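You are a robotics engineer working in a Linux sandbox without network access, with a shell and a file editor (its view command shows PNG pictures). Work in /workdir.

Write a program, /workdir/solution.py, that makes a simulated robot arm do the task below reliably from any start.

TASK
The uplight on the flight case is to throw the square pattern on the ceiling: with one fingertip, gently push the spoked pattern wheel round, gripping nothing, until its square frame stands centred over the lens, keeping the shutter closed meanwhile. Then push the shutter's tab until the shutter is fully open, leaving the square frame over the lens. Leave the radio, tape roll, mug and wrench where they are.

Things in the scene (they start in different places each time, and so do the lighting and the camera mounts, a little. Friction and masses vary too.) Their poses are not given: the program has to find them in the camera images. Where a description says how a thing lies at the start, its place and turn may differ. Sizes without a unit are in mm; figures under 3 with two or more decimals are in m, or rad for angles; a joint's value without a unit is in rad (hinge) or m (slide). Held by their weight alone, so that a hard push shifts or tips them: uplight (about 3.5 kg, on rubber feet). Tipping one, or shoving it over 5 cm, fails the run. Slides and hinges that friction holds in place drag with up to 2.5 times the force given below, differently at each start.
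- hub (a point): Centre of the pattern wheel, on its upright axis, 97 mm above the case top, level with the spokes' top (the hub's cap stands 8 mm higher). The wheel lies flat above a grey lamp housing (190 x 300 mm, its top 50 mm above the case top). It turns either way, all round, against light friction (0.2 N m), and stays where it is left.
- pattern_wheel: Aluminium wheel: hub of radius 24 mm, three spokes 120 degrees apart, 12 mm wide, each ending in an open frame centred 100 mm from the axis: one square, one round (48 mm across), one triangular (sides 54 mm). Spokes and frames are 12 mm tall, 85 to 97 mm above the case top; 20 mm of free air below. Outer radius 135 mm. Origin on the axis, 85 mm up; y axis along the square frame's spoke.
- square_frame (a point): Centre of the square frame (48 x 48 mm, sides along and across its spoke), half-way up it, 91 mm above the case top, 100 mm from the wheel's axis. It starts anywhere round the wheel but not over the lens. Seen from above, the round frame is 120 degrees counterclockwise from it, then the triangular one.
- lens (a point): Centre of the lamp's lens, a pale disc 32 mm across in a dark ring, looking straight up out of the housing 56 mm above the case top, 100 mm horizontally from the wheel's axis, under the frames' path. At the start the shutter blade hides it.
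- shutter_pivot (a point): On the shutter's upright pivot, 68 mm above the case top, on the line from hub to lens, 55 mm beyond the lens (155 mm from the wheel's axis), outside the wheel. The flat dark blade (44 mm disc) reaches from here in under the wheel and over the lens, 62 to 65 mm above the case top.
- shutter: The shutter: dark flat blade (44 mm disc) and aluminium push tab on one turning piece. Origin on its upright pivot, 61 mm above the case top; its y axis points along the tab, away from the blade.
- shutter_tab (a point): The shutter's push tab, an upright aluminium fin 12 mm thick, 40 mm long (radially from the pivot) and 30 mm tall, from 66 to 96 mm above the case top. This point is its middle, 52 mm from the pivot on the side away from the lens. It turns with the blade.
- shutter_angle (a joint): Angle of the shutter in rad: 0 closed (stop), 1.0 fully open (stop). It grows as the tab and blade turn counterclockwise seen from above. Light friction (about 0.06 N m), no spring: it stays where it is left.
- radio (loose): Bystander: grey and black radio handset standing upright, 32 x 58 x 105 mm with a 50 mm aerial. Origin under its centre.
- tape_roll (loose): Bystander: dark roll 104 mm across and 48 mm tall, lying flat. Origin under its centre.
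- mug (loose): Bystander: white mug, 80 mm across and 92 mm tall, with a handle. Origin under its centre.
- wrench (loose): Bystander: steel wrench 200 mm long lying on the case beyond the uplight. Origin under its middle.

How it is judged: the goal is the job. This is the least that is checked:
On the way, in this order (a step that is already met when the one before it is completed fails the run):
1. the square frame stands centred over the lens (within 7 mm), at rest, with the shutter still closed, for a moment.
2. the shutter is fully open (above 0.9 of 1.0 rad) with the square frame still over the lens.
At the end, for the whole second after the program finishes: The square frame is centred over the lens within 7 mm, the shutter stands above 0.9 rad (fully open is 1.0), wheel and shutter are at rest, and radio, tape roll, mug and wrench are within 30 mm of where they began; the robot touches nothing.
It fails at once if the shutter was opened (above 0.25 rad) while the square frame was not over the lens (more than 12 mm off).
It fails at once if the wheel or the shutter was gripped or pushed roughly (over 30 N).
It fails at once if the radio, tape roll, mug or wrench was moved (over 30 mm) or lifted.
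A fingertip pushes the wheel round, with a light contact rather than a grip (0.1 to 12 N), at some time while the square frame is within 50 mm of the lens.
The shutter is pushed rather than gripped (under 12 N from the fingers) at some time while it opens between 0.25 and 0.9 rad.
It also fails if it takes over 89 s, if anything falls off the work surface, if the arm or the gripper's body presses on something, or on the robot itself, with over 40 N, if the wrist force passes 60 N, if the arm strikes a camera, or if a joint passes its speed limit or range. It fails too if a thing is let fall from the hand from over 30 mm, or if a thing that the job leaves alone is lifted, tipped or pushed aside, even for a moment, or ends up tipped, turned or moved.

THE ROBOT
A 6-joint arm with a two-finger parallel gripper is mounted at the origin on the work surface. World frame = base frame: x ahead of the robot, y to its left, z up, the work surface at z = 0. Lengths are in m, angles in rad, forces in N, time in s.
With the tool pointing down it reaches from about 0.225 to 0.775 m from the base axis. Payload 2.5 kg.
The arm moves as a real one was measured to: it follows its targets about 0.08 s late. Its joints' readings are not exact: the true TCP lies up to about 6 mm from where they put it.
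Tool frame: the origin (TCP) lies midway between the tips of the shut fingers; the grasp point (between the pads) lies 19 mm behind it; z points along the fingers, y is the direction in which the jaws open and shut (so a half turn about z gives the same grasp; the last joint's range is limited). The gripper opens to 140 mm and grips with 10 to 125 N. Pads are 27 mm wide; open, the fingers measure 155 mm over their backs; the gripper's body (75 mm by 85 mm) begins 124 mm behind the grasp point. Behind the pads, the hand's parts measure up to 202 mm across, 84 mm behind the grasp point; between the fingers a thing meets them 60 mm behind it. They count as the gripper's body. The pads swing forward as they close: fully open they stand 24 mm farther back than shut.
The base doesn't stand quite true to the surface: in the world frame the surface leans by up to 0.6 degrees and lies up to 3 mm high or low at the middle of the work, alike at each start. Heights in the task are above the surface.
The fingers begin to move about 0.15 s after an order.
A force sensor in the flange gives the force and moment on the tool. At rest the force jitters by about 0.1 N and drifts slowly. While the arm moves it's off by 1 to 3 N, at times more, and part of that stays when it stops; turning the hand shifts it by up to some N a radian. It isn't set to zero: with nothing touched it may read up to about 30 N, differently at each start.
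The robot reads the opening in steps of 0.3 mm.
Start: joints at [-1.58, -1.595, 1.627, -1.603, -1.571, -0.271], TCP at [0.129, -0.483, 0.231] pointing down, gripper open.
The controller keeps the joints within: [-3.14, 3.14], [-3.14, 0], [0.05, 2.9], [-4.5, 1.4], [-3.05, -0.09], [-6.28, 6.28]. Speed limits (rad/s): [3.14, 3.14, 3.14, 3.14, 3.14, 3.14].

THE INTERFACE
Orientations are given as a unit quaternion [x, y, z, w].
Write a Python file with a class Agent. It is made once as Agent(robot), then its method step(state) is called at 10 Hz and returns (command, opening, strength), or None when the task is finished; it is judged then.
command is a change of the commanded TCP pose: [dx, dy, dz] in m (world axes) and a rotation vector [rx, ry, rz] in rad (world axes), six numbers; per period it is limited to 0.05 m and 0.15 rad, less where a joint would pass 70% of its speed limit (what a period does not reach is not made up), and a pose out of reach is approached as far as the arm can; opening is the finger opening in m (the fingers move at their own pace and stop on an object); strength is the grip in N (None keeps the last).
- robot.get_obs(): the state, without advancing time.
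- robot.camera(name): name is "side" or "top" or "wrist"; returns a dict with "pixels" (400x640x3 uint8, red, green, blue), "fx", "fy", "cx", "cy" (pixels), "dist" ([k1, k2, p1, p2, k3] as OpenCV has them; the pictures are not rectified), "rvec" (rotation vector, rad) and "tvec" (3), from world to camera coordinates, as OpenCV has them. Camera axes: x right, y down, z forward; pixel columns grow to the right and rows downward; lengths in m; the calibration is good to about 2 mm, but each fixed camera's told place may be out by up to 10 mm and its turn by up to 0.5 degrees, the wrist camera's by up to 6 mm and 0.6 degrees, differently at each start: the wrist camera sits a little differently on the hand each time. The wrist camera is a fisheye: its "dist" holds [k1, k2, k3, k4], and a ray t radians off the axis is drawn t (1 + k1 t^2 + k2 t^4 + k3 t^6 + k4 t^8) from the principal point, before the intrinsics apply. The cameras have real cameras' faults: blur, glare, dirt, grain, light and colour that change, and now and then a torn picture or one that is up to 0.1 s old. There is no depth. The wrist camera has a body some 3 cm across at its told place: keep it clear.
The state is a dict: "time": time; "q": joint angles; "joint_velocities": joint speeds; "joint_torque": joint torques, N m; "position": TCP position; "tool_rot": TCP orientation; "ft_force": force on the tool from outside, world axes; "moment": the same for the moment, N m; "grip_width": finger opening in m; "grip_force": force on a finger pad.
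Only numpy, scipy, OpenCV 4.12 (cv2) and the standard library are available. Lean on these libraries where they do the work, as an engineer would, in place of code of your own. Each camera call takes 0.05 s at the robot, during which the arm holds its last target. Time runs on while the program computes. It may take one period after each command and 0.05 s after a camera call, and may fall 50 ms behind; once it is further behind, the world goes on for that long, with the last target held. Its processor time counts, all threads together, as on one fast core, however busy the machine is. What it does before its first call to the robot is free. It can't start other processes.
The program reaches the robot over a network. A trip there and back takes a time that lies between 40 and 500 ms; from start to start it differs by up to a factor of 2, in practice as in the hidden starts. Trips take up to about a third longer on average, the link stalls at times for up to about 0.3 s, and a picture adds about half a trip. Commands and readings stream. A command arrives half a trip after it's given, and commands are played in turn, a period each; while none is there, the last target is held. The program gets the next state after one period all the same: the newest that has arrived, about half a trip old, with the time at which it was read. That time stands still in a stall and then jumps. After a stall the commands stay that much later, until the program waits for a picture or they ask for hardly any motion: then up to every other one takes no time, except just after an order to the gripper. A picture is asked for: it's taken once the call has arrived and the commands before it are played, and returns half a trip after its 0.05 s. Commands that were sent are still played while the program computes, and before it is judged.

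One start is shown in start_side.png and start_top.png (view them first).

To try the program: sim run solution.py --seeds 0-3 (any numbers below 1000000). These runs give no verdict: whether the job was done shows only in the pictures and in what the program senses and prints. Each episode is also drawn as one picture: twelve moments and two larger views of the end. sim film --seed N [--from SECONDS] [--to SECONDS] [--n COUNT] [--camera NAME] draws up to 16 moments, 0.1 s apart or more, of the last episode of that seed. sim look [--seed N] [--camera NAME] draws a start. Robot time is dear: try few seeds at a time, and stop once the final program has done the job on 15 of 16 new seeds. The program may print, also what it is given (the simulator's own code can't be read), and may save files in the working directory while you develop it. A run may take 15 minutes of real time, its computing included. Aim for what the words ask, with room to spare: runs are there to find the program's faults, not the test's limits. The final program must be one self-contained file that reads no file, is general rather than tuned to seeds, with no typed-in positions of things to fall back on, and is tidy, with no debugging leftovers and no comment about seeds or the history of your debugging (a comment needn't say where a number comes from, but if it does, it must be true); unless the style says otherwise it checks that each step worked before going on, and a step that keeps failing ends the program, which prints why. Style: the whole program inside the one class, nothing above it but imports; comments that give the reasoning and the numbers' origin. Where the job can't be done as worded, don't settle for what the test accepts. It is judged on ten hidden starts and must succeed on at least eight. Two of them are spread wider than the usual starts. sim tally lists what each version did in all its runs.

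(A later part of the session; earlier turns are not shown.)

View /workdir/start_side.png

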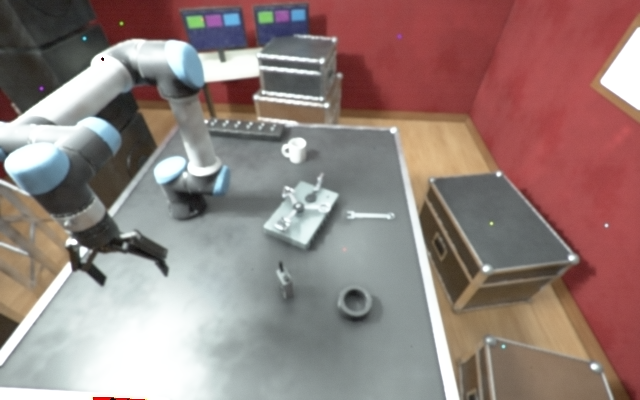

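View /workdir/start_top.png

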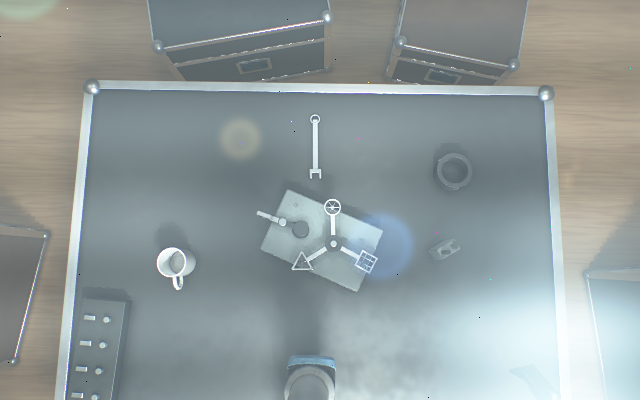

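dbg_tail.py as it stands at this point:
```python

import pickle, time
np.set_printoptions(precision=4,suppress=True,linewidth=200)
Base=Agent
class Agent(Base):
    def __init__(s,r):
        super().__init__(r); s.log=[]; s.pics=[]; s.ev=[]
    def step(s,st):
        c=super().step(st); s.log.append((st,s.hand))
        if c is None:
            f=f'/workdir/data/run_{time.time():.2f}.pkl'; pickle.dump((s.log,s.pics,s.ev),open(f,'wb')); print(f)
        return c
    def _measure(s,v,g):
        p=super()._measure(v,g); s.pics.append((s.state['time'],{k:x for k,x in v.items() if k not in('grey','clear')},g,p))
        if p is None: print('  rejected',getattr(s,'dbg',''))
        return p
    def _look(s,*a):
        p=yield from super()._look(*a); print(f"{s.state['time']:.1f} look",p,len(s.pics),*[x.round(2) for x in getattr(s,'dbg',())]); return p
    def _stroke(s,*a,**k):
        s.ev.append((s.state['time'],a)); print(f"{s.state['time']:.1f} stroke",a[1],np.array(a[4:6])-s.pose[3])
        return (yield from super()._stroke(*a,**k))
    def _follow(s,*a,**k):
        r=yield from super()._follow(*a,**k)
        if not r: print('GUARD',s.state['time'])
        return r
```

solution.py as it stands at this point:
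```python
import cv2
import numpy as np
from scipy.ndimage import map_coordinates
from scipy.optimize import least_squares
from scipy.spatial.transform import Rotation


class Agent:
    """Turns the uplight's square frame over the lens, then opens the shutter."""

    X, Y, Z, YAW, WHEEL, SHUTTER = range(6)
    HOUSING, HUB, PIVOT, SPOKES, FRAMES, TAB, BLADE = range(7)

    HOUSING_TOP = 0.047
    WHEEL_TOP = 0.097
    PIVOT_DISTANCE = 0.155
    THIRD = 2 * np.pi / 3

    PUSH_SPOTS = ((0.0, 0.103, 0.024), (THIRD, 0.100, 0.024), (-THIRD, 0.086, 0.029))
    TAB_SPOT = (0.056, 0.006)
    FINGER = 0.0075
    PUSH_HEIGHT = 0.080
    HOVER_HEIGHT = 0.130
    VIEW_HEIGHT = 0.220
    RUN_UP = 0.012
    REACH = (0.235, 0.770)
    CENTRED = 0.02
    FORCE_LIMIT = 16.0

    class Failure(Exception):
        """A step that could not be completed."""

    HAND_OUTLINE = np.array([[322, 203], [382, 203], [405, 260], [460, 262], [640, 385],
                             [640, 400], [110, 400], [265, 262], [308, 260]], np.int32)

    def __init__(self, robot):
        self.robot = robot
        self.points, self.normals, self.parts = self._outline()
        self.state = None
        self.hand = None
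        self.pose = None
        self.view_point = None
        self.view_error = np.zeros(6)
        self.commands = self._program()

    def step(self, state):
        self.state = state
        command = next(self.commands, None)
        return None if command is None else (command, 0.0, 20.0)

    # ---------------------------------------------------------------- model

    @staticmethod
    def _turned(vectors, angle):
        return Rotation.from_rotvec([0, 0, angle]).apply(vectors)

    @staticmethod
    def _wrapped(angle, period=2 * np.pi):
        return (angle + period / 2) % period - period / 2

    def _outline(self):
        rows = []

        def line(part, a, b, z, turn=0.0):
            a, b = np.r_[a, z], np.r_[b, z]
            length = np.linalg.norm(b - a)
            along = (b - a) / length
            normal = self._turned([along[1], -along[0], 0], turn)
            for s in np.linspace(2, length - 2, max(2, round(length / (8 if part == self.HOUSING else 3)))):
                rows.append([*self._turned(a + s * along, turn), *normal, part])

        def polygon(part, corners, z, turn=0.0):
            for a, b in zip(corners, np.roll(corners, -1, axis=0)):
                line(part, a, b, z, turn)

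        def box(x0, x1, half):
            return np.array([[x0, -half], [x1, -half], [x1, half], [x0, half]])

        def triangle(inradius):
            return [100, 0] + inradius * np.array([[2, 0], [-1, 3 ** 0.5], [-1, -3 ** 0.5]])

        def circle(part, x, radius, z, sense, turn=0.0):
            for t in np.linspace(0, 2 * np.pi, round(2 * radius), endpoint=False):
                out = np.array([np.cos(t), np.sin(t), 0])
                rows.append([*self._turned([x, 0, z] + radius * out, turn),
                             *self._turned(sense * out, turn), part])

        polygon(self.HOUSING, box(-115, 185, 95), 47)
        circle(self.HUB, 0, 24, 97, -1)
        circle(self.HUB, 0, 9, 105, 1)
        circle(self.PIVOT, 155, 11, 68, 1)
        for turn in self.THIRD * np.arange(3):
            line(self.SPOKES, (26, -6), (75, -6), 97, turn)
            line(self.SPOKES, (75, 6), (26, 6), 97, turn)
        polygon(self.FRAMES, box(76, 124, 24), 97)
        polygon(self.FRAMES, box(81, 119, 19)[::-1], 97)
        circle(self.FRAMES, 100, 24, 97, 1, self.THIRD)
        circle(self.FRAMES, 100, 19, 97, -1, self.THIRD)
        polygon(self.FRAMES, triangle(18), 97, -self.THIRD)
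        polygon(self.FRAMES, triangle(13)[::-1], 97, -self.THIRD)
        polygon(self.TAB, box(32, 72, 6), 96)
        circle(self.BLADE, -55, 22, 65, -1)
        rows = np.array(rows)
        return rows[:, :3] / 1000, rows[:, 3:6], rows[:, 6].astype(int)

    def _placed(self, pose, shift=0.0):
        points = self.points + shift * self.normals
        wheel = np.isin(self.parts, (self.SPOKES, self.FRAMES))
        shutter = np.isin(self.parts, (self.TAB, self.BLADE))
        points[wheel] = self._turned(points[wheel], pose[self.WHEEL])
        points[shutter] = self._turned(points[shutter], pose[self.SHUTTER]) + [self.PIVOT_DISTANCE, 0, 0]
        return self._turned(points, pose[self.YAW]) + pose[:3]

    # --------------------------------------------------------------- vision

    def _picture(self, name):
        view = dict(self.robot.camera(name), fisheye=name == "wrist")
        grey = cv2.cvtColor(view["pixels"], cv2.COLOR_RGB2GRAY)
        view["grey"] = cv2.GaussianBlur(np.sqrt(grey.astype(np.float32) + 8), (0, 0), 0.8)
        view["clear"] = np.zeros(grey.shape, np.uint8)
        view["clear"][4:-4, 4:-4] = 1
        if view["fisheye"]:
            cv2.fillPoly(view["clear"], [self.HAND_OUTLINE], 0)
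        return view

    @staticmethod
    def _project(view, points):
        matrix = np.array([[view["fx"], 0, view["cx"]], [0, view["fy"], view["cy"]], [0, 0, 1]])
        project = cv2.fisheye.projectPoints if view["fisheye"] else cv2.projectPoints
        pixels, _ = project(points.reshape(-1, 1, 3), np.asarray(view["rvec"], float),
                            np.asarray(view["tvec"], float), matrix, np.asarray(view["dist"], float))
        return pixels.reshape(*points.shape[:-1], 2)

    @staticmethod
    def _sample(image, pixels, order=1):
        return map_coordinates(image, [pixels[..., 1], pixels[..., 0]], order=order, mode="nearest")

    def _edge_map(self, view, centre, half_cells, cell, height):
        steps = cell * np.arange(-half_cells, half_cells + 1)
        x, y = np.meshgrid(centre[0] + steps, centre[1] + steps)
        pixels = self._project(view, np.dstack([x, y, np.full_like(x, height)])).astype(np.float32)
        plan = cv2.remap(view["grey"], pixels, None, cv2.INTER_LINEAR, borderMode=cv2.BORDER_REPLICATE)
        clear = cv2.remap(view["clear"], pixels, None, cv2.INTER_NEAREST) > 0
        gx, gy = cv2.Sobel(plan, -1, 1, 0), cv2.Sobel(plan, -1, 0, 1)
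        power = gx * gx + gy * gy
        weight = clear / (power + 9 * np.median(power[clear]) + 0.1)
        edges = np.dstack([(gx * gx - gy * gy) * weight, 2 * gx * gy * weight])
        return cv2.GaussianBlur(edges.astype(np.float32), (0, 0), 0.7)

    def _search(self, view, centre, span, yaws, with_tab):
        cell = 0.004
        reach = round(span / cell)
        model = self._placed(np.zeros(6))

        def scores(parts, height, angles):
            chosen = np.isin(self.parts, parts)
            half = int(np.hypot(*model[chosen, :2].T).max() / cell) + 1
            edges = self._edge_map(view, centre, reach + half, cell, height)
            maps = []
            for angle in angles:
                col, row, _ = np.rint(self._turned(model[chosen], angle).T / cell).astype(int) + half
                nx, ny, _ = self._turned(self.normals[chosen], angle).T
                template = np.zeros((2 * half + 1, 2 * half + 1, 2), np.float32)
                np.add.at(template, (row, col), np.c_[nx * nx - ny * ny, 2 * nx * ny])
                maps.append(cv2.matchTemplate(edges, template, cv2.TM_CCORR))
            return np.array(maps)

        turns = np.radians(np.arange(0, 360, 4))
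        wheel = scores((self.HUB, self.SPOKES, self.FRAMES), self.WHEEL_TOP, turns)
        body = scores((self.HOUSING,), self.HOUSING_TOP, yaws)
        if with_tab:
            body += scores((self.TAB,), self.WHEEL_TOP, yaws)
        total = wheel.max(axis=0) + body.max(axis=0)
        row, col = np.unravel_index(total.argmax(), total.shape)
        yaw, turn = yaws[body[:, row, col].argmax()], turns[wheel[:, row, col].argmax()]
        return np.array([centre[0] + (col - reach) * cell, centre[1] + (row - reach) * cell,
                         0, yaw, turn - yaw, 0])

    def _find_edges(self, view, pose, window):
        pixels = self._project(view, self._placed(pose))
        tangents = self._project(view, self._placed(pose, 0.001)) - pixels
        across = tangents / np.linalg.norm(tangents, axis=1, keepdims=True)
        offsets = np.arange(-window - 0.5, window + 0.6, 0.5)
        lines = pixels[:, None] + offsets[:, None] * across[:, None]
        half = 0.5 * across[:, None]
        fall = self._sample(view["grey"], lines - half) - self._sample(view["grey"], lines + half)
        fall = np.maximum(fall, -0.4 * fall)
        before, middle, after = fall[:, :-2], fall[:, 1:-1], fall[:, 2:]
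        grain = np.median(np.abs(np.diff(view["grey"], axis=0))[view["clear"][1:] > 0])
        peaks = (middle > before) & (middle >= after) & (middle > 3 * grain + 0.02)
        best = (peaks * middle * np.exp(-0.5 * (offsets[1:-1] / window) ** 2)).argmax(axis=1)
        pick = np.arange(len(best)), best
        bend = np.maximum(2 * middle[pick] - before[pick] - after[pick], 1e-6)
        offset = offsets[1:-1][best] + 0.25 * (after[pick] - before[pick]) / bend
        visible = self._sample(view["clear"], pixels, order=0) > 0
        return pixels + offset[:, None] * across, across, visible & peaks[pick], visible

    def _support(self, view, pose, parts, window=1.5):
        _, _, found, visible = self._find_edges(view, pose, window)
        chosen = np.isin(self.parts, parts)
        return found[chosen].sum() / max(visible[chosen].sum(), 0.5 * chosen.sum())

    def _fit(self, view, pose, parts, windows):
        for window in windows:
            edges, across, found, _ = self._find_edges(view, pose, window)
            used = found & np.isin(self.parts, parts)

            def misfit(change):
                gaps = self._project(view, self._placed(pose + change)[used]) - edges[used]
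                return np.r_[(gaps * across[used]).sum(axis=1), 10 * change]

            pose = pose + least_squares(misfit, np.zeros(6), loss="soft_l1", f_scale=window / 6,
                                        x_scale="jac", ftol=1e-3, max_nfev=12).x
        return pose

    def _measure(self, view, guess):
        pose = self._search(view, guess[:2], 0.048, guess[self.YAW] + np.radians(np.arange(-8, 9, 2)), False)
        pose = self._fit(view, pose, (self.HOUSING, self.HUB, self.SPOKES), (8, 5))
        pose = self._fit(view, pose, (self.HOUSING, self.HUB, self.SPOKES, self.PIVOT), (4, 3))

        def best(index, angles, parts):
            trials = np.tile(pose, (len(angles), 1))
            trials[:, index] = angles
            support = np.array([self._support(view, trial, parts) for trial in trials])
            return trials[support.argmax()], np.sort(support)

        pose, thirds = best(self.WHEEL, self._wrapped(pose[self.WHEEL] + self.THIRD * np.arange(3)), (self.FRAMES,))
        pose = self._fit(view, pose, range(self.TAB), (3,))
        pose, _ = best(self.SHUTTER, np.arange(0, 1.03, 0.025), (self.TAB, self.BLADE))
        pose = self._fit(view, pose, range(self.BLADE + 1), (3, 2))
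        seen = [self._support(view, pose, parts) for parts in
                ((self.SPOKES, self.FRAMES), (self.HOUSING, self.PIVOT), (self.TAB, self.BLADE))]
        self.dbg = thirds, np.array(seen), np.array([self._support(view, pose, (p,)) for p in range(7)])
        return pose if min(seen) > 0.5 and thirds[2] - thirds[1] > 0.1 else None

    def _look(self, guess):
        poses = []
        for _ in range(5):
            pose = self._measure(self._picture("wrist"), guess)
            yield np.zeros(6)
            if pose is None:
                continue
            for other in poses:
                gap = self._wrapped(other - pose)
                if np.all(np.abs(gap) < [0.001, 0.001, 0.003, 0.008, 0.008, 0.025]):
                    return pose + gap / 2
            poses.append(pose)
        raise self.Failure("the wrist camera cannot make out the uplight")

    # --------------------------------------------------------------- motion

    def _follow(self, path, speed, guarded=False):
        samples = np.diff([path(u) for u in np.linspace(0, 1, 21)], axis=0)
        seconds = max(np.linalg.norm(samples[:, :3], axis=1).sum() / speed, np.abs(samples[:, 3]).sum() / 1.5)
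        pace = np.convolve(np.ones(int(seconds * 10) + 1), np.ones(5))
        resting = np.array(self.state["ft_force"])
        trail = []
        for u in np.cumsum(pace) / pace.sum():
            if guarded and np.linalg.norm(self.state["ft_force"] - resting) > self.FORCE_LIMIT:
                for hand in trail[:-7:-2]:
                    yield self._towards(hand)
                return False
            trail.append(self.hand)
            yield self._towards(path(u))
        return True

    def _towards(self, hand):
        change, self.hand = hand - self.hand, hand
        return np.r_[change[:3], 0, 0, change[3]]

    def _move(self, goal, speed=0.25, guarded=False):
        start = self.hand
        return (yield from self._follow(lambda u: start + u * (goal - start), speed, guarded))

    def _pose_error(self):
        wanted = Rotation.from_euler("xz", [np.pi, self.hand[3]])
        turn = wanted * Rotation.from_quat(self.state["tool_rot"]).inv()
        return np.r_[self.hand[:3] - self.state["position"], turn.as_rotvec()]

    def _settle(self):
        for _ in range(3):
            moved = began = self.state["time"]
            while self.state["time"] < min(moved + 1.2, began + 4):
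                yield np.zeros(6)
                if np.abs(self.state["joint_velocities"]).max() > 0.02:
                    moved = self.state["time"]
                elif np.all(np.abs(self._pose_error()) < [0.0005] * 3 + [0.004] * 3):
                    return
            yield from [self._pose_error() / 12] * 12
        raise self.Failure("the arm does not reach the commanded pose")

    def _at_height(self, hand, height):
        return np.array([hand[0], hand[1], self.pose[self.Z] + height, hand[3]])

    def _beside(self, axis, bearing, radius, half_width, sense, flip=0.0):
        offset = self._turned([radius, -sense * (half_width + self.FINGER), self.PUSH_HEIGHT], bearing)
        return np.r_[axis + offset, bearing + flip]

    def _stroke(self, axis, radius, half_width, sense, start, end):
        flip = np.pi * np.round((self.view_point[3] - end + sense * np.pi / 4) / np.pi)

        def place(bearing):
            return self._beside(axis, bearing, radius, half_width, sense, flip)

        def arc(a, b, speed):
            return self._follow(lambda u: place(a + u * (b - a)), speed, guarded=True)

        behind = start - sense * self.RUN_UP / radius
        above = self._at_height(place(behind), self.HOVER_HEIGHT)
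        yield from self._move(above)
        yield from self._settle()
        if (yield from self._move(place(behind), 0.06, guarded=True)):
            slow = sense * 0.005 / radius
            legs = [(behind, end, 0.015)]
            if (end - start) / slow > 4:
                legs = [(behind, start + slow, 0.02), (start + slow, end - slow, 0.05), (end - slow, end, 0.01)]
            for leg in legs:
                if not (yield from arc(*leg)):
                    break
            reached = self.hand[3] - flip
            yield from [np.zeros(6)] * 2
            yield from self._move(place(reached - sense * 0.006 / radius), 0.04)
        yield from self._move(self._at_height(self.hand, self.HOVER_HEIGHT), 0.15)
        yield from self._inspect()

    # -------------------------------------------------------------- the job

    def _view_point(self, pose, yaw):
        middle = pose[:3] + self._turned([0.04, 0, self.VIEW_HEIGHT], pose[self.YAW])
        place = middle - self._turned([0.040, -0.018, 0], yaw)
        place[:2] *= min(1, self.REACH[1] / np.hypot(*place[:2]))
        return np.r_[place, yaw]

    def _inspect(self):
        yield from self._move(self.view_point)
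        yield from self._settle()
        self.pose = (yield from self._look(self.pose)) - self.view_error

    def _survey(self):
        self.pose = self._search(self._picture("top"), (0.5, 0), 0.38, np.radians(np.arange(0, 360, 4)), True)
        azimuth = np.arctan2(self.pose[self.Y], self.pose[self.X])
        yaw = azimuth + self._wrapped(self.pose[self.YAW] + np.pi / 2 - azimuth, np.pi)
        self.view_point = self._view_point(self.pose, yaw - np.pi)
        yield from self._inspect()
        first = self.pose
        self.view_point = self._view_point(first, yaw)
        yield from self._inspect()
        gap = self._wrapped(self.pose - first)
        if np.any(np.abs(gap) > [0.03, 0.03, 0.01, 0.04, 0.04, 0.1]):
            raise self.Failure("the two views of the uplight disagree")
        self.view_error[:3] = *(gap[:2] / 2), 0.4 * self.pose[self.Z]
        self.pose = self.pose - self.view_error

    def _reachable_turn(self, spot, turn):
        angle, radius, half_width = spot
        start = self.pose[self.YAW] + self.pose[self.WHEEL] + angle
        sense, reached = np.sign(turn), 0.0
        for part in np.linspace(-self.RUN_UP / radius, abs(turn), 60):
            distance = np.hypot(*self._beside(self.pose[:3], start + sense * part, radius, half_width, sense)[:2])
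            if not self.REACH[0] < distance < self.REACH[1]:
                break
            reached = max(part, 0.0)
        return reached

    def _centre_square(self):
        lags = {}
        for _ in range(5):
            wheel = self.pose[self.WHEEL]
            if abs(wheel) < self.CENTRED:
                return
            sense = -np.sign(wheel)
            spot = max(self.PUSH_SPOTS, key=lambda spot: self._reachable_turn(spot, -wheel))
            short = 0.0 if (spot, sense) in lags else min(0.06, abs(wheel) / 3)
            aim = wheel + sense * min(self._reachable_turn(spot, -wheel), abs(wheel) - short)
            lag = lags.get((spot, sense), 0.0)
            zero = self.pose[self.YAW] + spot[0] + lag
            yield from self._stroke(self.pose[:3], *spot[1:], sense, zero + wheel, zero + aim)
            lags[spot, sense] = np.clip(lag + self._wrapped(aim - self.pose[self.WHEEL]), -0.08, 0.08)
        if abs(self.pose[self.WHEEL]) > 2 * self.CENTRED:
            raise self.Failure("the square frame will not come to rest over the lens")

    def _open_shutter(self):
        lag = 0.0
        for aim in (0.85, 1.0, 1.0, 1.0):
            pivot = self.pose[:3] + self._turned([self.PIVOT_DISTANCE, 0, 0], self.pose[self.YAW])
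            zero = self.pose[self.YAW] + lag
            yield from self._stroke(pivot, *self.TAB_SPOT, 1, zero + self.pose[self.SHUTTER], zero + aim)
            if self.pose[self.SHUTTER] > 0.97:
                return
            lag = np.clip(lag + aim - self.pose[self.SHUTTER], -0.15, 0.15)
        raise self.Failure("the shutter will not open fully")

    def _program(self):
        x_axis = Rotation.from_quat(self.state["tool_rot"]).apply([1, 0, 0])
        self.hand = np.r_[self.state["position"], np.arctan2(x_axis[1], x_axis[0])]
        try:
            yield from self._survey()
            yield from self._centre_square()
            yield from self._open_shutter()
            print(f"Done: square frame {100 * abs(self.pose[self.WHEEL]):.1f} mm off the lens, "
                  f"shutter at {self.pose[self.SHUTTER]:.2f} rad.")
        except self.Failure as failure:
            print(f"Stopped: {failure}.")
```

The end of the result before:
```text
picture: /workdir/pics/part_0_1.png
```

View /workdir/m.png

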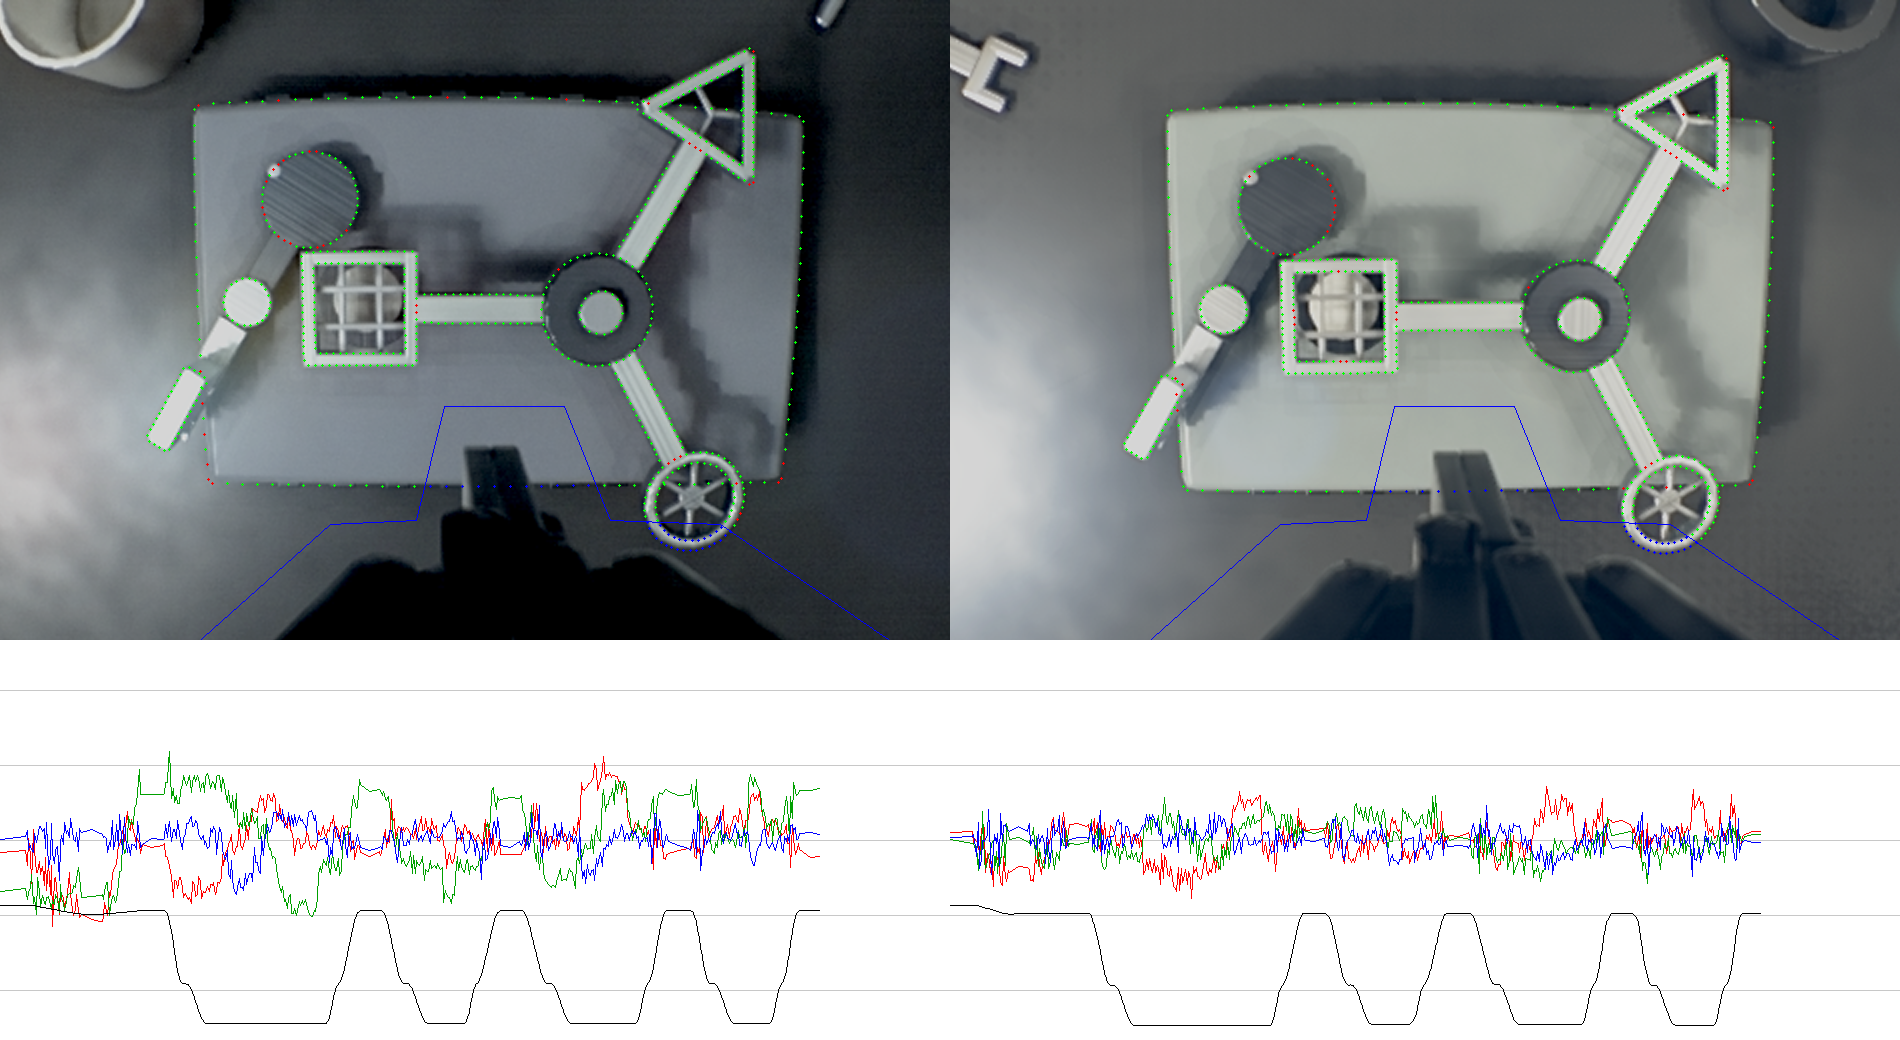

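```bash
cd /workdir; cat > solution.py <<'E'
import cv2
import numpy as np
from scipy.ndimage import map_coordinates
from scipy.optimize import least_squares
from scipy.spatial.transform import Rotation


class Agent:
    """Turns the uplight's square frame over the lens, then opens the shutter.

    The top camera finds the uplight roughly. An edge model of it is then fitted to wrist
    pictures, which gives the wheel's and the shutter's angles against the housing itself, so
    that errors of the arm and of the camera mounts hardly enter.

    The gripper stays shut and points down. It turns with the part it pushes, so that only the
    flat back of one fingertip touches. The pushing forces are about as small as the force
    sensor's errors, so progress is measured by sight: each part is pushed to just short of its
    goal, looked at, and pushed the rest of the way with the error of the first push taken out.

    A "pose" is the uplight's state, indexed as below; a "hand" is the TCP's [x, y, z, yaw].
    Methods that move the arm are generators, yielding one command per period.
    """

    # Foot of the wheel's axis; bearing from hub to lens; square frame's angle from the lens;
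    # shutter angle.
    X, Y, Z, YAW, WHEEL, SHUTTER = range(6)
    # Parts of the edge model.
    HOUSING, HUB, PIVOT, SPOKES, FRAMES, TAB, BLADE = range(7)

    HOUSING_RIM = 0.047  # the top is at 50 mm, but its edge is bevelled
    WHEEL_TOP = 0.097
    PIVOT_DISTANCE = 0.155
    THIRD = 2 * np.pi / 3

    # Where the wheel can be pushed, best first: (angle from the square, radius, half width) of
    # the square's side, the round frame's side and the triangle's corner. This far out, the
    # worst friction (2.5 x 0.2 N m) takes under 6 N.
    PUSH_SPOTS = ((0.0, 0.103, 0.024), (THIRD, 0.100, 0.024), (-THIRD, 0.086, 0.029))
    TAB_SPOT = (0.056, 0.006)  # radius, half width: the 27 mm pad lies wholly on the 40 mm fin
    FINGER = 0.0075  # thickness of a fingertip, as seen in wrist pictures
    RUN_UP = 0.012  # gap between finger and part while the finger comes down
    PUSH_HEIGHT = 0.080  # 17 mm below the frames' top, 15 mm above the shutter blade
    HOVER_HEIGHT = 0.130  # 25 mm above the hub's cap, the uplight's highest point
    VIEW_HEIGHT = 0.220  # shows the whole uplight, and clears the radio's aerial (155 mm)
    REACH = (0.235, 0.770)  # just inside the arm's stated reach
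    CENTRED = 0.02  # rad of the wheel: 2 mm at the lens, where 7 mm are allowed
    OPEN = 0.97  # rad of the shutter: its stop, less the scatter of the measurement
    FORCE_LIMIT = 16.0  # above a push plus the sensor's errors, well below a rough 30 N

    # The shut fingers in the wrist picture, in pixels, with a margin for the mount's play.
    HAND_OUTLINE = np.array([[322, 203], [382, 203], [405, 260], [460, 262], [640, 385],
                             [640, 400], [110, 400], [265, 262], [308, 260]], np.int32)

    class Failure(Exception):
        """A step that could not be completed."""

    def __init__(self, robot):
        self.robot = robot
        self.points, self.normals, self.parts = self._outline()
        self.state = None
        self.hand = None  # as last commanded
        self.pose = None  # as last seen
        self.view_point = None  # the hand from which the uplight is looked at
        self.view_error = np.zeros(6)  # what the camera mount's error adds to a pose seen there
        self.commands = self._program()

    def step(self, state):
        self.state = state
        command = next(self.commands, None)
        return None if command is None else (command, 0.0, 20.0)

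    # ------------------------------------------------------------------ the job

    def _program(self):
        x_axis = Rotation.from_quat(self.state["tool_rot"]).apply([1, 0, 0])
        self.hand = np.r_[self.state["position"], np.arctan2(x_axis[1], x_axis[0])]
        try:
            yield from self._survey()
            yield from self._centre_square()
            yield from self._open_shutter()
            print(f"Done: square frame {100 * abs(self.pose[self.WHEEL]):.1f} mm off the lens, "
                  f"shutter at {self.pose[self.SHUTTER]:.2f} rad.")
        except self.Failure as failure:
            print(f"Stopped: {failure}.")

    def _survey(self):
        """Finds the uplight, and the wrist camera's error.

        That error turns with the hand, so the truth lies midway between two views taken half
        a turn apart. Both have the housing's long side along the picture's long side.
        """
        # The square searched spans the arm's reach ahead of the base.
        self.pose = self._search(self._picture("top"), (np.mean(self.REACH), 0), 0.42,
                                 np.radians(np.arange(0, 360, 4)), with_tab=True)
        azimuth = np.arctan2(self.pose[self.Y], self.pose[self.X])
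        yaw = azimuth + self._wrapped(self.pose[self.YAW] + np.pi / 2 - azimuth, np.pi)
        self.view_point = self._view_from(yaw - np.pi)
        yield from self._inspect()
        first = self.pose
        self.view_point = self._view_from(yaw)
        yield from self._inspect()
        gap = self._wrapped(self.pose - first)
        if np.any(np.abs(gap) > [0.035, 0.035, 0.012, 0.05, 0.05, 0.15]):
            raise self.Failure("the two views of the uplight disagree")
        # The half turn tells nothing about the height. Camera (6 mm) and nominal surface (3 mm,
        # plus the arm's 6 mm) are about equally uncertain, so settle between the two.
        self.view_error[:3] = *(gap[:2] / 2), 0.4 * self.pose[self.Z]
        self.pose = self.pose - self.view_error

    def _centre_square(self):
        """Pushes the wheel the shorter way round until the square frame is over the lens."""
        lags = {}  # how far the wheel stayed behind the aim, per spot and direction
        for _ in range(5):
            wheel = self.pose[self.WHEEL]
            if abs(wheel) < self.CENTRED:
                return
            sense = -np.sign(wheel)
            # The wheel's far side may be out of reach; then another frame serves better.
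            spot = max(self.PUSH_SPOTS, key=lambda spot: self._reachable_turn(spot, -wheel))
            short = 0.0 if (spot, sense) in lags else min(0.06, abs(wheel) / 4)
            aim = wheel + sense * min(self._reachable_turn(spot, -wheel), abs(wheel) - short)
            lag = lags.get((spot, sense), 0.0)
            zero = self.pose[self.YAW] + spot[0] + lag
            yield from self._stroke(self.pose[:3], *spot[1:], sense, zero + wheel, zero + aim)
            yield from self._inspect()
            # The correction is kept smaller than the run-up, so the finger still lands clear.
            lags[spot, sense] = np.clip(lag + self._wrapped(aim - self.pose[self.WHEEL]), -0.08, 0.08)
        self._require_centred("the square frame will not come to rest over the lens")

    def _open_shutter(self):
        """Pushes the tab up to its stop; the first push ends 8 mm short so as not to ram it."""
        lag = 0.0
        for aim in (0.85, 1.0, 1.0, 1.0):
            pivot = self.pose[:3] + self._turned([self.PIVOT_DISTANCE, 0, 0], self.pose[self.YAW])
            zero = self.pose[self.YAW] + lag
            yield from self._stroke(pivot, *self.TAB_SPOT, 1, zero + self.pose[self.SHUTTER], zero + aim)
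            yield from self._inspect()
            self._require_centred("the square frame left the lens while the shutter was opened")
            if aim == 1.0 and self.pose[self.SHUTTER] > self.OPEN:
                return
            lag = np.clip(lag + aim - self.pose[self.SHUTTER], -0.15, 0.15)
        raise self.Failure("the shutter will not open fully")

    def _require_centred(self, complaint):
        if abs(self.pose[self.WHEEL]) > 2 * self.CENTRED:
            raise self.Failure(complaint)

    def _view_from(self, yaw):
        """The hand, at this yaw, that shows the uplight in the picture's unobstructed part."""
        # The uplight's middle is 40 mm from the hub towards the lens. It is put 40 mm ahead of
        # the fingers and in line with the camera, which sits 18 mm to their side.
        middle = self.pose[:3] + self._turned([0.040, 0, self.VIEW_HEIGHT], self.pose[self.YAW])
        place = middle - self._turned([0.040, 0.018, 0], yaw)
        place[:2] *= min(1, self.REACH[1] / np.hypot(*place[:2]))
        return np.r_[place, yaw]

    def _inspect(self):
        """Updates the pose. Glare and dirt move with the camera, so a bad view is shifted."""
        for shift in ([0, 0, 0, 0], [-0.02, 0.04, -0.04, 0], [-0.02, -0.04, -0.02, 0]):
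            yield from self._move(self.view_point + shift)
            yield from self._settle()
            pose = yield from self._look()
            if pose is not None:
                self.pose = pose - self.view_error
                return
        raise self.Failure("the wrist camera cannot make out the uplight")

    def _look(self):
        """The pose on which two pictures agree (one alone may be torn or stale), or None."""
        poses = []
        for _ in range(4):
            pose = self._measure(self._picture("wrist"), self.pose)
            yield np.zeros(6)
            if pose is None:
                continue
            for other in poses:
                gap = self._wrapped(other - pose)
                if np.all(np.abs(gap) < [0.0015, 0.0015, 0.004, 0.012, 0.012, 0.03]):
                    return pose + gap / 2
            poses.append(pose)
        return None

    # ------------------------------------------------------------------- motion

    def _beside(self, axis, bearing, radius, half_width, sense):
        """The TCP's place when the finger touches the trailing side of a part at this bearing."""
        return axis + self._turned([radius, -sense * (half_width + self.FINGER), self.PUSH_HEIGHT], bearing)

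    def _reachable_turn(self, spot, turn):
        """How much of a turn of the wheel the finger can follow at this spot."""
        angle, radius, half_width = spot
        start = self.pose[self.YAW] + self.pose[self.WHEEL] + angle
        sense, reached = np.sign(turn), 0.0
        for part in np.linspace(-self.RUN_UP / radius, abs(turn), 60):
            place = self._beside(self.pose[:3], start + sense * part, radius, half_width, sense)
            if not self.REACH[0] < np.hypot(*place[:2]) < self.REACH[1]:
                break
            reached = max(part, 0.0)
        return reached

    def _stroke(self, axis, radius, half_width, sense, start, end):
        """Comes down behind a part, pushes it from one bearing to another, and lifts clear.

        Too much force cuts the stroke short; the caller's next look shows how far it got.
        """
        # Either finger will do: take the one that needs less turning from the view point. Near
        # the wheel's goal it would be a tie, so this is decided 30 degrees before the end.
        flip = np.pi * np.round((self.view_point[3] - end + sense * np.pi / 6) / np.pi)

        def place(bearing):
            return np.r_[self._beside(axis, bearing, radius, half_width, sense), bearing + flip]

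        def above(hand):
            return np.r_[hand[:2], axis[2] + self.HOVER_HEIGHT, hand[3]]

        behind = start - sense * self.RUN_UP / radius
        margin = sense * 0.005 / radius
        # Meet the part slowly, and end slowly so that it does not coast on.
        legs = [(behind, end, 0.015)]
        if (end - start) / margin > 4:
            legs = [(behind, start + margin, 0.02), (start + margin, end - margin, 0.05),
                    (end - margin, end, 0.01)]

        yield from self._move(above(place(behind)))
        yield from self._settle()
        if (yield from self._move(place(behind), 0.06, guarded=True)):
            for a, b, speed in legs:
                if not (yield from self._follow(lambda u: place(a + u * (b - a)), speed, guarded=True)):
                    break
            # Let the lagging arm arrive, then back away so that lifting does not drag the part.
            yield from [np.zeros(6)] * 2
            yield from self._move(place(self.hand[3] - flip - margin), 0.04)
        yield from self._move(above(self.hand), 0.15)

    def _move(self, goal, speed=0.25, guarded=False):
        start = self.hand
        return (yield from self._follow(lambda u: start + u * (goal - start), speed, guarded))

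    def _follow(self, path, speed, guarded):
        """Follows path(0..1). If guarded, backs out and returns False on meeting too much force."""
        pieces = np.diff([path(u) for u in np.linspace(0, 1, 21)], axis=0)
        # Turning at 1.5 rad/s is about half the last joint's limit.
        seconds = max(np.linalg.norm(pieces[:, :3], axis=1).sum() / speed, np.abs(pieces[:, 3]).sum() / 1.5)
        pace = np.convolve(np.ones(int(seconds * 10) + 1), np.ones(5))  # ramps of half a second
        force = np.array(self.state["ft_force"])
        trail = []
        for u in np.cumsum(pace) / pace.sum():
            if guarded and np.linalg.norm(self.state["ft_force"] - force) > self.FORCE_LIMIT:
                for hand in reversed(trail[-6:]):
                    yield self._command(hand)
                return False
            trail.append(self.hand)
            yield self._command(path(u))
        return True

    def _command(self, hand):
        change, self.hand = hand - self.hand, hand
        return np.r_[change[:3], 0, 0, change[3]]

    def _hand_error(self):
        wanted = Rotation.from_euler("xz", [np.pi, self.hand[3]])
        turn = wanted * Rotation.from_quat(self.state["tool_rot"]).inv()
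        return np.r_[self.hand[:3] - self.state["position"], turn.as_rotvec()]

    def _settle(self):
        """Waits until the arm rests where it was sent.

        If it rests elsewhere for longer than the link's delay explains, the controller has cut
        some commands short, and what is missing is sent again.
        """
        for _ in range(3):
            moved = began = self.state["time"]
            while self.state["time"] < min(moved + 1.2, began + 4):
                yield np.zeros(6)
                if np.abs(self.state["joint_velocities"]).max() > 0.02:
                    moved = self.state["time"]
                elif np.all(np.abs(self._hand_error()) < [0.0005] * 3 + [0.004] * 3):
                    return
            yield from [self._hand_error() / 12] * 12
        raise self.Failure("the arm does not reach the commanded pose")

    # -------------------------------------------------------------------- model

    @staticmethod
    def _turned(vectors, angle):
        return Rotation.from_rotvec([0, 0, angle]).apply(vectors)

    @staticmethod
    def _wrapped(angle, period=2 * np.pi):
        return (angle + period / 2) % period - period / 2

    def _outline(self):
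        """Points on the uplight's upper edges, their normals (bright to dark) and their parts.

        Sizes here are in mm, from the wheel's axis (the shutter's from its pivot), with x towards
        the lens. They are the task's, except for the housing's offset, the caps' radii and the
        frames' 5 mm rims, which were measured in wrist pictures.
        """
        rows = []

        def line(part, a, b, z, turn):
            a, b = np.r_[a, z], np.r_[b, z]
            length = np.linalg.norm(b - a)
            along = (b - a) / length
            normal = self._turned([along[1], -along[0], 0], turn)
            spacing = 8 if part == self.HOUSING else 3  # the bevelled rim is to count less
            for s in np.linspace(2, length - 2, round(length / spacing)):
                rows.append([*self._turned(a + s * along, turn), *normal, part])

        def polygon(part, corners, z, turn=0.0):
            for a, b in zip(corners, np.roll(corners, -1, axis=0)):
                line(part, a, b, z, turn)

        def circle(part, x, radius, z, sense, turn=0.0):
            for t in np.linspace(0, 2 * np.pi, 2 * radius, endpoint=False):
                out = np.array([np.cos(t), np.sin(t), 0])
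                rows.append([*self._turned([x, 0, z] + radius * out, turn),
                             *self._turned(sense * out, turn), part])

        def box(x0, x1, half):
            return np.array([[x0, -half], [x1, -half], [x1, half], [x0, half]])

        def triangle(inradius):
            return [100, 0] + inradius * np.array([[2, 0], [-1, 3 ** 0.5], [-1, -3 ** 0.5]])

        polygon(self.HOUSING, box(-115, 185, 95), 1000 * self.HOUSING_RIM)
        circle(self.HUB, 0, 24, 97, -1)
        circle(self.HUB, 0, 9, 105, 1)
        circle(self.PIVOT, 1000 * self.PIVOT_DISTANCE, 11, 68, 1)
        for turn in self.THIRD * np.arange(3):
            line(self.SPOKES, (26, -6), (75, -6), 97, turn)
            line(self.SPOKES, (75, 6), (26, 6), 97, turn)
        polygon(self.FRAMES, box(76, 124, 24), 97)
        polygon(self.FRAMES, box(81, 119, 19)[::-1], 97)
        circle(self.FRAMES, 100, 24, 97, 1, self.THIRD)
        circle(self.FRAMES, 100, 19, 97, -1, self.THIRD)
        polygon(self.FRAMES, triangle(18), 97, -self.THIRD)
        polygon(self.FRAMES, triangle(13)[::-1], 97, -self.THIRD)
        polygon(self.TAB, box(32, 72, 6), 96)
        circle(self.BLADE, -55, 22, 65, -1)
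        rows = np.array(rows)
        return rows[:, :3] / 1000, rows[:, 3:6], rows[:, 6].astype(int)

    def _placed(self, pose, shift=0.0):
        """The model's points in the world, optionally shifted along their normals."""
        points = self.points + shift * self.normals
        wheel = np.isin(self.parts, (self.SPOKES, self.FRAMES))
        shutter = np.isin(self.parts, (self.TAB, self.BLADE))
        points[wheel] = self._turned(points[wheel], pose[self.WHEEL])
        points[shutter] = self._turned(points[shutter], pose[self.SHUTTER]) + [self.PIVOT_DISTANCE, 0, 0]
        return self._turned(points, pose[self.YAW]) + pose[:3]

    # ------------------------------------------------------------------- vision

    def _picture(self, name):
        """A camera's data, with a grey image, a mask of the usable pixels and the grain added."""
        view = dict(self.robot.camera(name), fisheye=name == "wrist")
        grey = cv2.cvtColor(view["pixels"], cv2.COLOR_RGB2GRAY)
        # The square root evens out the contrast of edges in light and in shadow.
        view["grey"] = cv2.GaussianBlur(np.sqrt(grey.astype(np.float32) + 8), (0, 0), 0.8)
        view["clear"] = np.zeros(grey.shape, np.uint8)
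        view["clear"][4:-4, 4:-4] = 1
        if view["fisheye"]:
            cv2.fillPoly(view["clear"], [self.HAND_OUTLINE], 0)
        view["grain"] = np.median(np.abs(np.diff(view["grey"], axis=0))[view["clear"][1:] > 0])
        return view

    @staticmethod
    def _project(view, points):
        matrix = np.array([[view["fx"], 0, view["cx"]], [0, view["fy"], view["cy"]], [0, 0, 1]])
        project = cv2.fisheye.projectPoints if view["fisheye"] else cv2.projectPoints
        pixels, _ = project(points.reshape(-1, 1, 3), np.asarray(view["rvec"], float),
                            np.asarray(view["tvec"], float), matrix, np.asarray(view["dist"], float))
        return pixels.reshape(*points.shape[:-1], 2)

    @staticmethod
    def _sample(image, pixels, order=1):
        return map_coordinates(image, [pixels[..., 1], pixels[..., 0]], order=order, mode="nearest")

    def _edge_map(self, view, centre, half_cells, cell, height):
        """Edge directions in a plan view of the plane at this height.

        They are stored as doubled angles and saturate above the grain, so that it matters
        neither which side of an edge is brighter nor by how much.
        """
        steps = cell * np.arange(-half_cells, half_cells + 1)
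        x, y = np.meshgrid(centre[0] + steps, centre[1] + steps)
        pixels = self._project(view, np.dstack([x, y, np.full_like(x, height)])).astype(np.float32)
        # Where a cell spans several pixels, average them rather than pick one.
        stride = np.median(np.linalg.norm(np.diff(pixels, axis=0), axis=2))
        grey = cv2.GaussianBlur(view["grey"], (0, 0), float(stride) / 4)
        plan = cv2.remap(grey, pixels, None, cv2.INTER_LINEAR, borderMode=cv2.BORDER_REPLICATE)
        clear = cv2.remap(view["clear"], pixels, None, cv2.INTER_NEAREST) > 0
        gx, gy = cv2.Sobel(plan, -1, 1, 0), cv2.Sobel(plan, -1, 0, 1)
        power = gx * gx + gy * gy
        weight = clear / (power + 9 * np.median(power[clear]) + 0.1)
        edges = np.dstack([(gx * gx - gy * gy) * weight, 2 * gx * gy * weight])
        return cv2.GaussianBlur(edges.astype(np.float32), (0, 0), 0.7)

    def _search(self, view, centre, span, yaws, with_tab):
        """A rough pose, by matching the model at all places within span of centre.

        The tab, taken as closed, helps to tell the housing's two ends apart.
        """
        cell = 0.004
        span_cells = round(span / cell)
        model = self._placed(np.zeros(6))

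        def scores(parts, height, angles):
            chosen = np.isin(self.parts, parts)
            half = int(np.hypot(*model[chosen, :2].T).max() / cell) + 1
            edges = self._edge_map(view, centre, span_cells + half, cell, height)
            maps = []
            for angle in angles:
                col, row, _ = np.rint(self._turned(model[chosen], angle).T / cell).astype(int) + half
                nx, ny, _ = self._turned(self.normals[chosen], angle).T
                template = np.zeros((2 * half + 1, 2 * half + 1, 2), np.float32)
                np.add.at(template, (row, col), np.c_[nx * nx - ny * ny, 2 * nx * ny])
                maps.append(cv2.matchTemplate(edges, template, cv2.TM_CCORR))
            return np.array(maps)

        turns = np.radians(np.arange(0, 360, 4))
        wheel = scores((self.HUB, self.SPOKES, self.FRAMES), self.WHEEL_TOP, turns)
        body = scores((self.HOUSING,), self.HOUSING_RIM, yaws)
        if with_tab:
            body += scores((self.TAB,), self.WHEEL_TOP, yaws)
        total = wheel.max(axis=0) + body.max(axis=0)
        row, col = np.unravel_index(total.argmax(), total.shape)
        yaw, turn = yaws[body[:, row, col].argmax()], turns[wheel[:, row, col].argmax()]
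        return np.r_[centre + (np.array([col, row]) - span_cells) * cell, 0, yaw, turn - yaw, 0]

    def _find_edges(self, view, pose, window):
        """Looks for each model point's edge within window pixels along its normal.

        Returns the edges' pixels, the normals, which were found and which are in sight.
        """
        pixels = self._project(view, self._placed(pose))
        across = self._project(view, self._placed(pose, 0.001)) - pixels
        across /= np.linalg.norm(across, axis=1, keepdims=True)
        offsets = np.arange(-window - 1, window + 1.1, 0.5)
        profile = self._sample(view["grey"], pixels[:, None] + offsets[:, None] * across[:, None])
        fall = profile[:, :-2] - profile[:, 2:]
        fall = np.maximum(fall, -0.4 * fall)  # reflections can reverse an edge's contrast
        before, middle, after, offsets = fall[:, :-2], fall[:, 1:-1], fall[:, 2:], offsets[2:-2]
        peaks = (middle > before) & (middle >= after) & (middle > 3 * view["grain"] + 0.02)
        best = (peaks * middle * np.exp(-0.5 * (offsets / window) ** 2)).argmax(axis=1)
        pick = np.arange(len(best)), best
        # A parabola through the peak and its neighbours places the edge between the samples.
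        bend = np.maximum(2 * middle[pick] - before[pick] - after[pick], 1e-6)
        offset = offsets[best] + 0.25 * (after[pick] - before[pick]) / bend
        visible = self._sample(view["clear"], pixels, order=0) > 0
        return pixels + offset[:, None] * across, across, visible & peaks[pick], visible

    def _support(self, view, pose, parts):
        """The share of these parts' visible points that lie on edges; less if most are hidden."""
        _, _, found, visible = self._find_edges(view, pose, 1.5)
        chosen = np.isin(self.parts, parts)
        return found[chosen].sum() / max(visible[chosen].sum(), 0.5 * chosen.sum())

    def _fit(self, view, pose, parts, windows):
        """Pulls these parts onto the picture's edges, searching ever narrower windows."""
        for window in windows:
            edges, across, found, _ = self._find_edges(view, pose, window)
            used = found & np.isin(self.parts, parts)

            def misfit(change):
                gaps = self._project(view, self._placed(pose + change)) - edges
                # The weak second term holds whatever these parts leave undetermined.
                return np.r_[(gaps * across).sum(axis=1)[used], 10 * change]

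            pose = pose + least_squares(misfit, np.zeros(6), loss="soft_l1", f_scale=window / 6,
                                        x_scale="jac", ftol=1e-3, max_nfev=12).x
        return pose

    def _measure(self, view, guess):
        """The pose in one wrist picture, or None if the picture does not bear it out."""

        def best_angle(pose, index, angles, parts):
            trials = np.tile(pose, (len(angles), 1))
            trials[:, index] = angles
            support = np.array([self._support(view, trial, parts) for trial in trials])
            return trials[support.argmax()], np.diff(np.sort(support))[-1]

        yaws = guess[self.YAW] + np.radians(np.arange(-12, 13, 2))
        pose = self._search(view, guess[:2], 0.06, yaws, with_tab=False)
        # Thin parts join only once the window is too narrow to confuse their two edges.
        pose = self._fit(view, pose, (self.HOUSING, self.HUB, self.SPOKES), (8, 5))
        pose = self._fit(view, pose, (self.HOUSING, self.HUB, self.SPOKES, self.PIVOT), (4, 3))
        thirds = self._wrapped(pose[self.WHEEL] + self.THIRD * np.arange(3))
        pose, lead = best_angle(pose, self.WHEEL, thirds, (self.FRAMES,))
        wheel = (self.HUB, self.SPOKES, self.FRAMES)
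        body = (self.HOUSING, self.PIVOT)
        shutter = (self.TAB, self.BLADE)
        pose = self._fit(view, pose, wheel + body, (3,))
        pose, _ = best_angle(pose, self.SHUTTER, np.linspace(0, 1, 41), shutter)
        pose = self._fit(view, pose, wheel + body + shutter, (3, 2))
        seen = min(self._support(view, pose, parts) for parts in (wheel, body, shutter))
        return pose if seen > 0.5 and lead > 0.1 else None
E
python3 - <<'E'
s=open('dbg_tail.py').read()
s=s.replace("""        if p is None: print('  rejected',getattr(s,'dbg',''))
""","""        s.dbg=(np.array(s.sup[:3]),np.array(s.sup[-3:]))
        if p is None: print('  rejected',s.dbg)
""").replace("        p=super()._measure(v,g)","        s.sup=[]; p=super()._measure(v,g)")
s+='''    def _support(s,*a):
        r=super()._support(*a); s.sup.append(r); return r
'''
open('dbg_tail.py','w').write(s)
E
cat solution.py dbg_tail.py > dbg.py; sim run dbg.py --seeds 5,9,11,25
```

```text
seed 5: ran (51.2 s, 3.69 s of it while the program computed)
  peaks (forces smoothed over 0.04 s; joint_speed as a share of its limit): {'wrist_N': 3.72, 'joint_speed': 0.53}
  printed:
    6.3 look [ 0.6972 -0.1241  0.0002  2.1731  0.8855  0.0658] 2 [0.96 0.56 0.54] [0.97 0.89 0.97]
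    10.0 look [ 0.7048 -0.1231  0.0004  2.1732  0.8845  0.0597] 4 [0.94 0.55 0.51] [0.97 0.89 0.97]
    10.0 stroke 0.103 [0.8845 0.06  ]
    21.2 look [ 0.7048 -0.1231  0.0005  2.1727  0.0611  0.057 ] 6 [0.9  0.54 0.52] [0.97 0.88 0.92]
    21.2 stroke 0.103 [ 0.06   -0.0011]
    30.2 look [ 0.7048 -0.1232  0.0005  2.1712  0.0016  0.0652] 8 [0.89 0.51 0.51] [0.97 0.89 0.81]
    30.2 stroke 0.056 [0.0652 0.85  ]
    41.1 look [ 0.7048 -0.1231  0.0006  2.1706  0.0016  0.8814] 10 [0.87 0.53 0.53] [0.96 0.85 0.92]
    41.1 stroke 0.056 [0.85   0.9686]
    49.8 look [ 0.7048 -0.1231  0.0007  2.1725 -0.0001  0.9909] 12 [0.87 0.51 0.53] [0.96 0.88 0.94]
    Done: square frame 0.0 mm off the lens, shutter at 0.99 rad.
    /workdir/data/run_1799216488.67.pkl
seed 9: ran (54.54 s, 3.73 s of it while the program computed)
  peaks (forces smoothed over 0.04 s; joint_speed as a share of its limit): {'wrist_N': 5.11, 'joint_speed': 0.57}
  printed:
    6.2 look [ 0.614  -0.0963  0.0046  2.0105 -2.1885  0.0771] 2 [0.9  0.46 0.45] [0.96 0.9  0.65]
    10.1 look [ 0.6173 -0.1012  0.0056  2.0059 -2.1858  0.0948] 4 [0.88 0.53 0.5 ] [0.97 0.84 0.91]
    10.1 stroke 0.103 [-2.1858 -0.06  ]
    24.5 look [ 0.6172 -0.1012  0.005   2.0087 -0.0657  0.0744] 6 [0.88 0.55 0.55] [0.97 0.87 0.81]
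    24.5 stroke 0.103 [-0.06    0.0057]
    33.8 look [ 0.6172 -0.1012  0.0049  2.0075  0.0072  0.0831] 8 [0.92 0.52 0.5 ] [0.97 0.87 0.82]
    33.8 stroke 0.056 [0.0831 0.85  ]
    44.5 look [ 0.6172 -0.1011  0.0049  2.0062  0.0082  0.8956] 10 [0.93 0.52 0.49] [0.98 0.87 0.96]
    44.5 stroke 0.056 [0.85   0.9544]
    53.1 look [ 0.6173 -0.1011  0.0049  2.0068  0.0079  0.9928] 12 [0.93 0.51 0.5 ] [0.97 0.85 0.92]
    Done: square frame 0.8 mm off the lens, shutter at 0.99 rad.
    /workdir/data/run_1799216491.64.pkl
seed 11: ran (51.66 s, 3.61 s of it while the program computed)
  peaks (forces smoothed over 0.04 s; joint_speed as a share of its limit): {'wrist_N': 3.21, 'joint_speed': 0.52}
  printed:
    5.7 look [ 0.5246 -0.1084  0.0001  0.8199  1.4851  0.0789] 2 [0.9  0.5  0.63] [0.94 0.7  0.9 ]
    9.4 look [ 0.512  -0.1061  0.0006  0.8235  1.4807  0.0811] 4 [0.94 0.47 0.48] [0.97 0.84 0.96]
    9.4 stroke 0.103 [1.4807 0.06  ]
    21.7 look [ 0.512  -0.1063  0.0008  0.8243  0.0622  0.0794] 6 [0.96 0.52 0.52] [0.97 0.83 0.88]
    21.7 stroke 0.103 [ 0.06   -0.0022]
    30.7 look [ 0.512  -0.1063  0.0008  0.8237 -0.0004  0.0817] 8 [0.96 0.5  0.52] [0.96 0.8  0.85]
    30.7 stroke 0.056 [0.0817 0.85  ]
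    41.6 look [ 0.512  -0.1063  0.0012  0.8227  0.0006  0.8876] 10 [0.92 0.49 0.52] [0.94 0.81 0.95]
    41.6 stroke 0.056 [0.85   0.9624]
    50.3 look [ 0.512  -0.1063  0.0012  0.8229  0.0003  0.9952] 12 [0.92 0.51 0.52] [0.93 0.8  0.82]
    Done: square frame 0.0 mm off the lens, shutter at 1.00 rad.
    /workdir/data/run_1799216488.70.pkl
seed 25: ran (50.05 s, 3.54 s of it while the program computed)
  peaks (forces smoothed over 0.04 s; joint_speed as a share of its limit): {'wrist_N': 3.85, 'joint_speed': 0.53}
  printed:
    5.5 look [ 0.5837 -0.2529  0.0019  1.0135  0.8116  0.016 ] 2 [0.95 0.52 0.55] [0.96 0.92 0.99]
    9.2 look [ 0.586  -0.2417  0.004   1.0131  0.814   0.0296] 4 [0.89 0.47 0.47] [0.95 0.79 0.97]
    9.2 stroke 0.103 [0.814 0.06 ]
    20.1 look [ 0.5861 -0.2415  0.0038  1.0108  0.0619  0.0399] 6 [0.93 0.55 0.56] [0.96 0.87 0.86]
    20.1 stroke 0.103 [ 0.06   -0.0019]
    29.0 look [ 0.5861 -0.2414  0.004   1.0113 -0.0038  0.0357] 8 [0.86 0.55 0.51] [0.97 0.86 0.78]
    29.0 stroke 0.056 [0.0357 0.85  ]
    40.0 look [ 0.5861 -0.2415  0.0038  1.0127 -0.0064  0.8789] 10 [0.86 0.52 0.5 ] [0.95 0.87 0.91]
    40.0 stroke 0.056 [0.85   0.9711]
    48.7 look [ 0.5861 -0.2415  0.0037  1.013  -0.0065  1.0033] 12 [0.86 0.53 0.52] [0.95 0.84 0.96]
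    Done: square frame 0.7 mm off the lens, shutter at 1.00 rad.
    /workdir/data/run_1799216488.62.pkl
seed 5 drawn, picture: /workdir/pics/film_8_5.png
seed 9 drawn, picture: /workdir/pics/film_8_9.png
seed 11 drawn, picture: /workdir/pics/film_8_11.png
seed 25 drawn, picture: /workdir/pics/film_8_25.png
4 run
```

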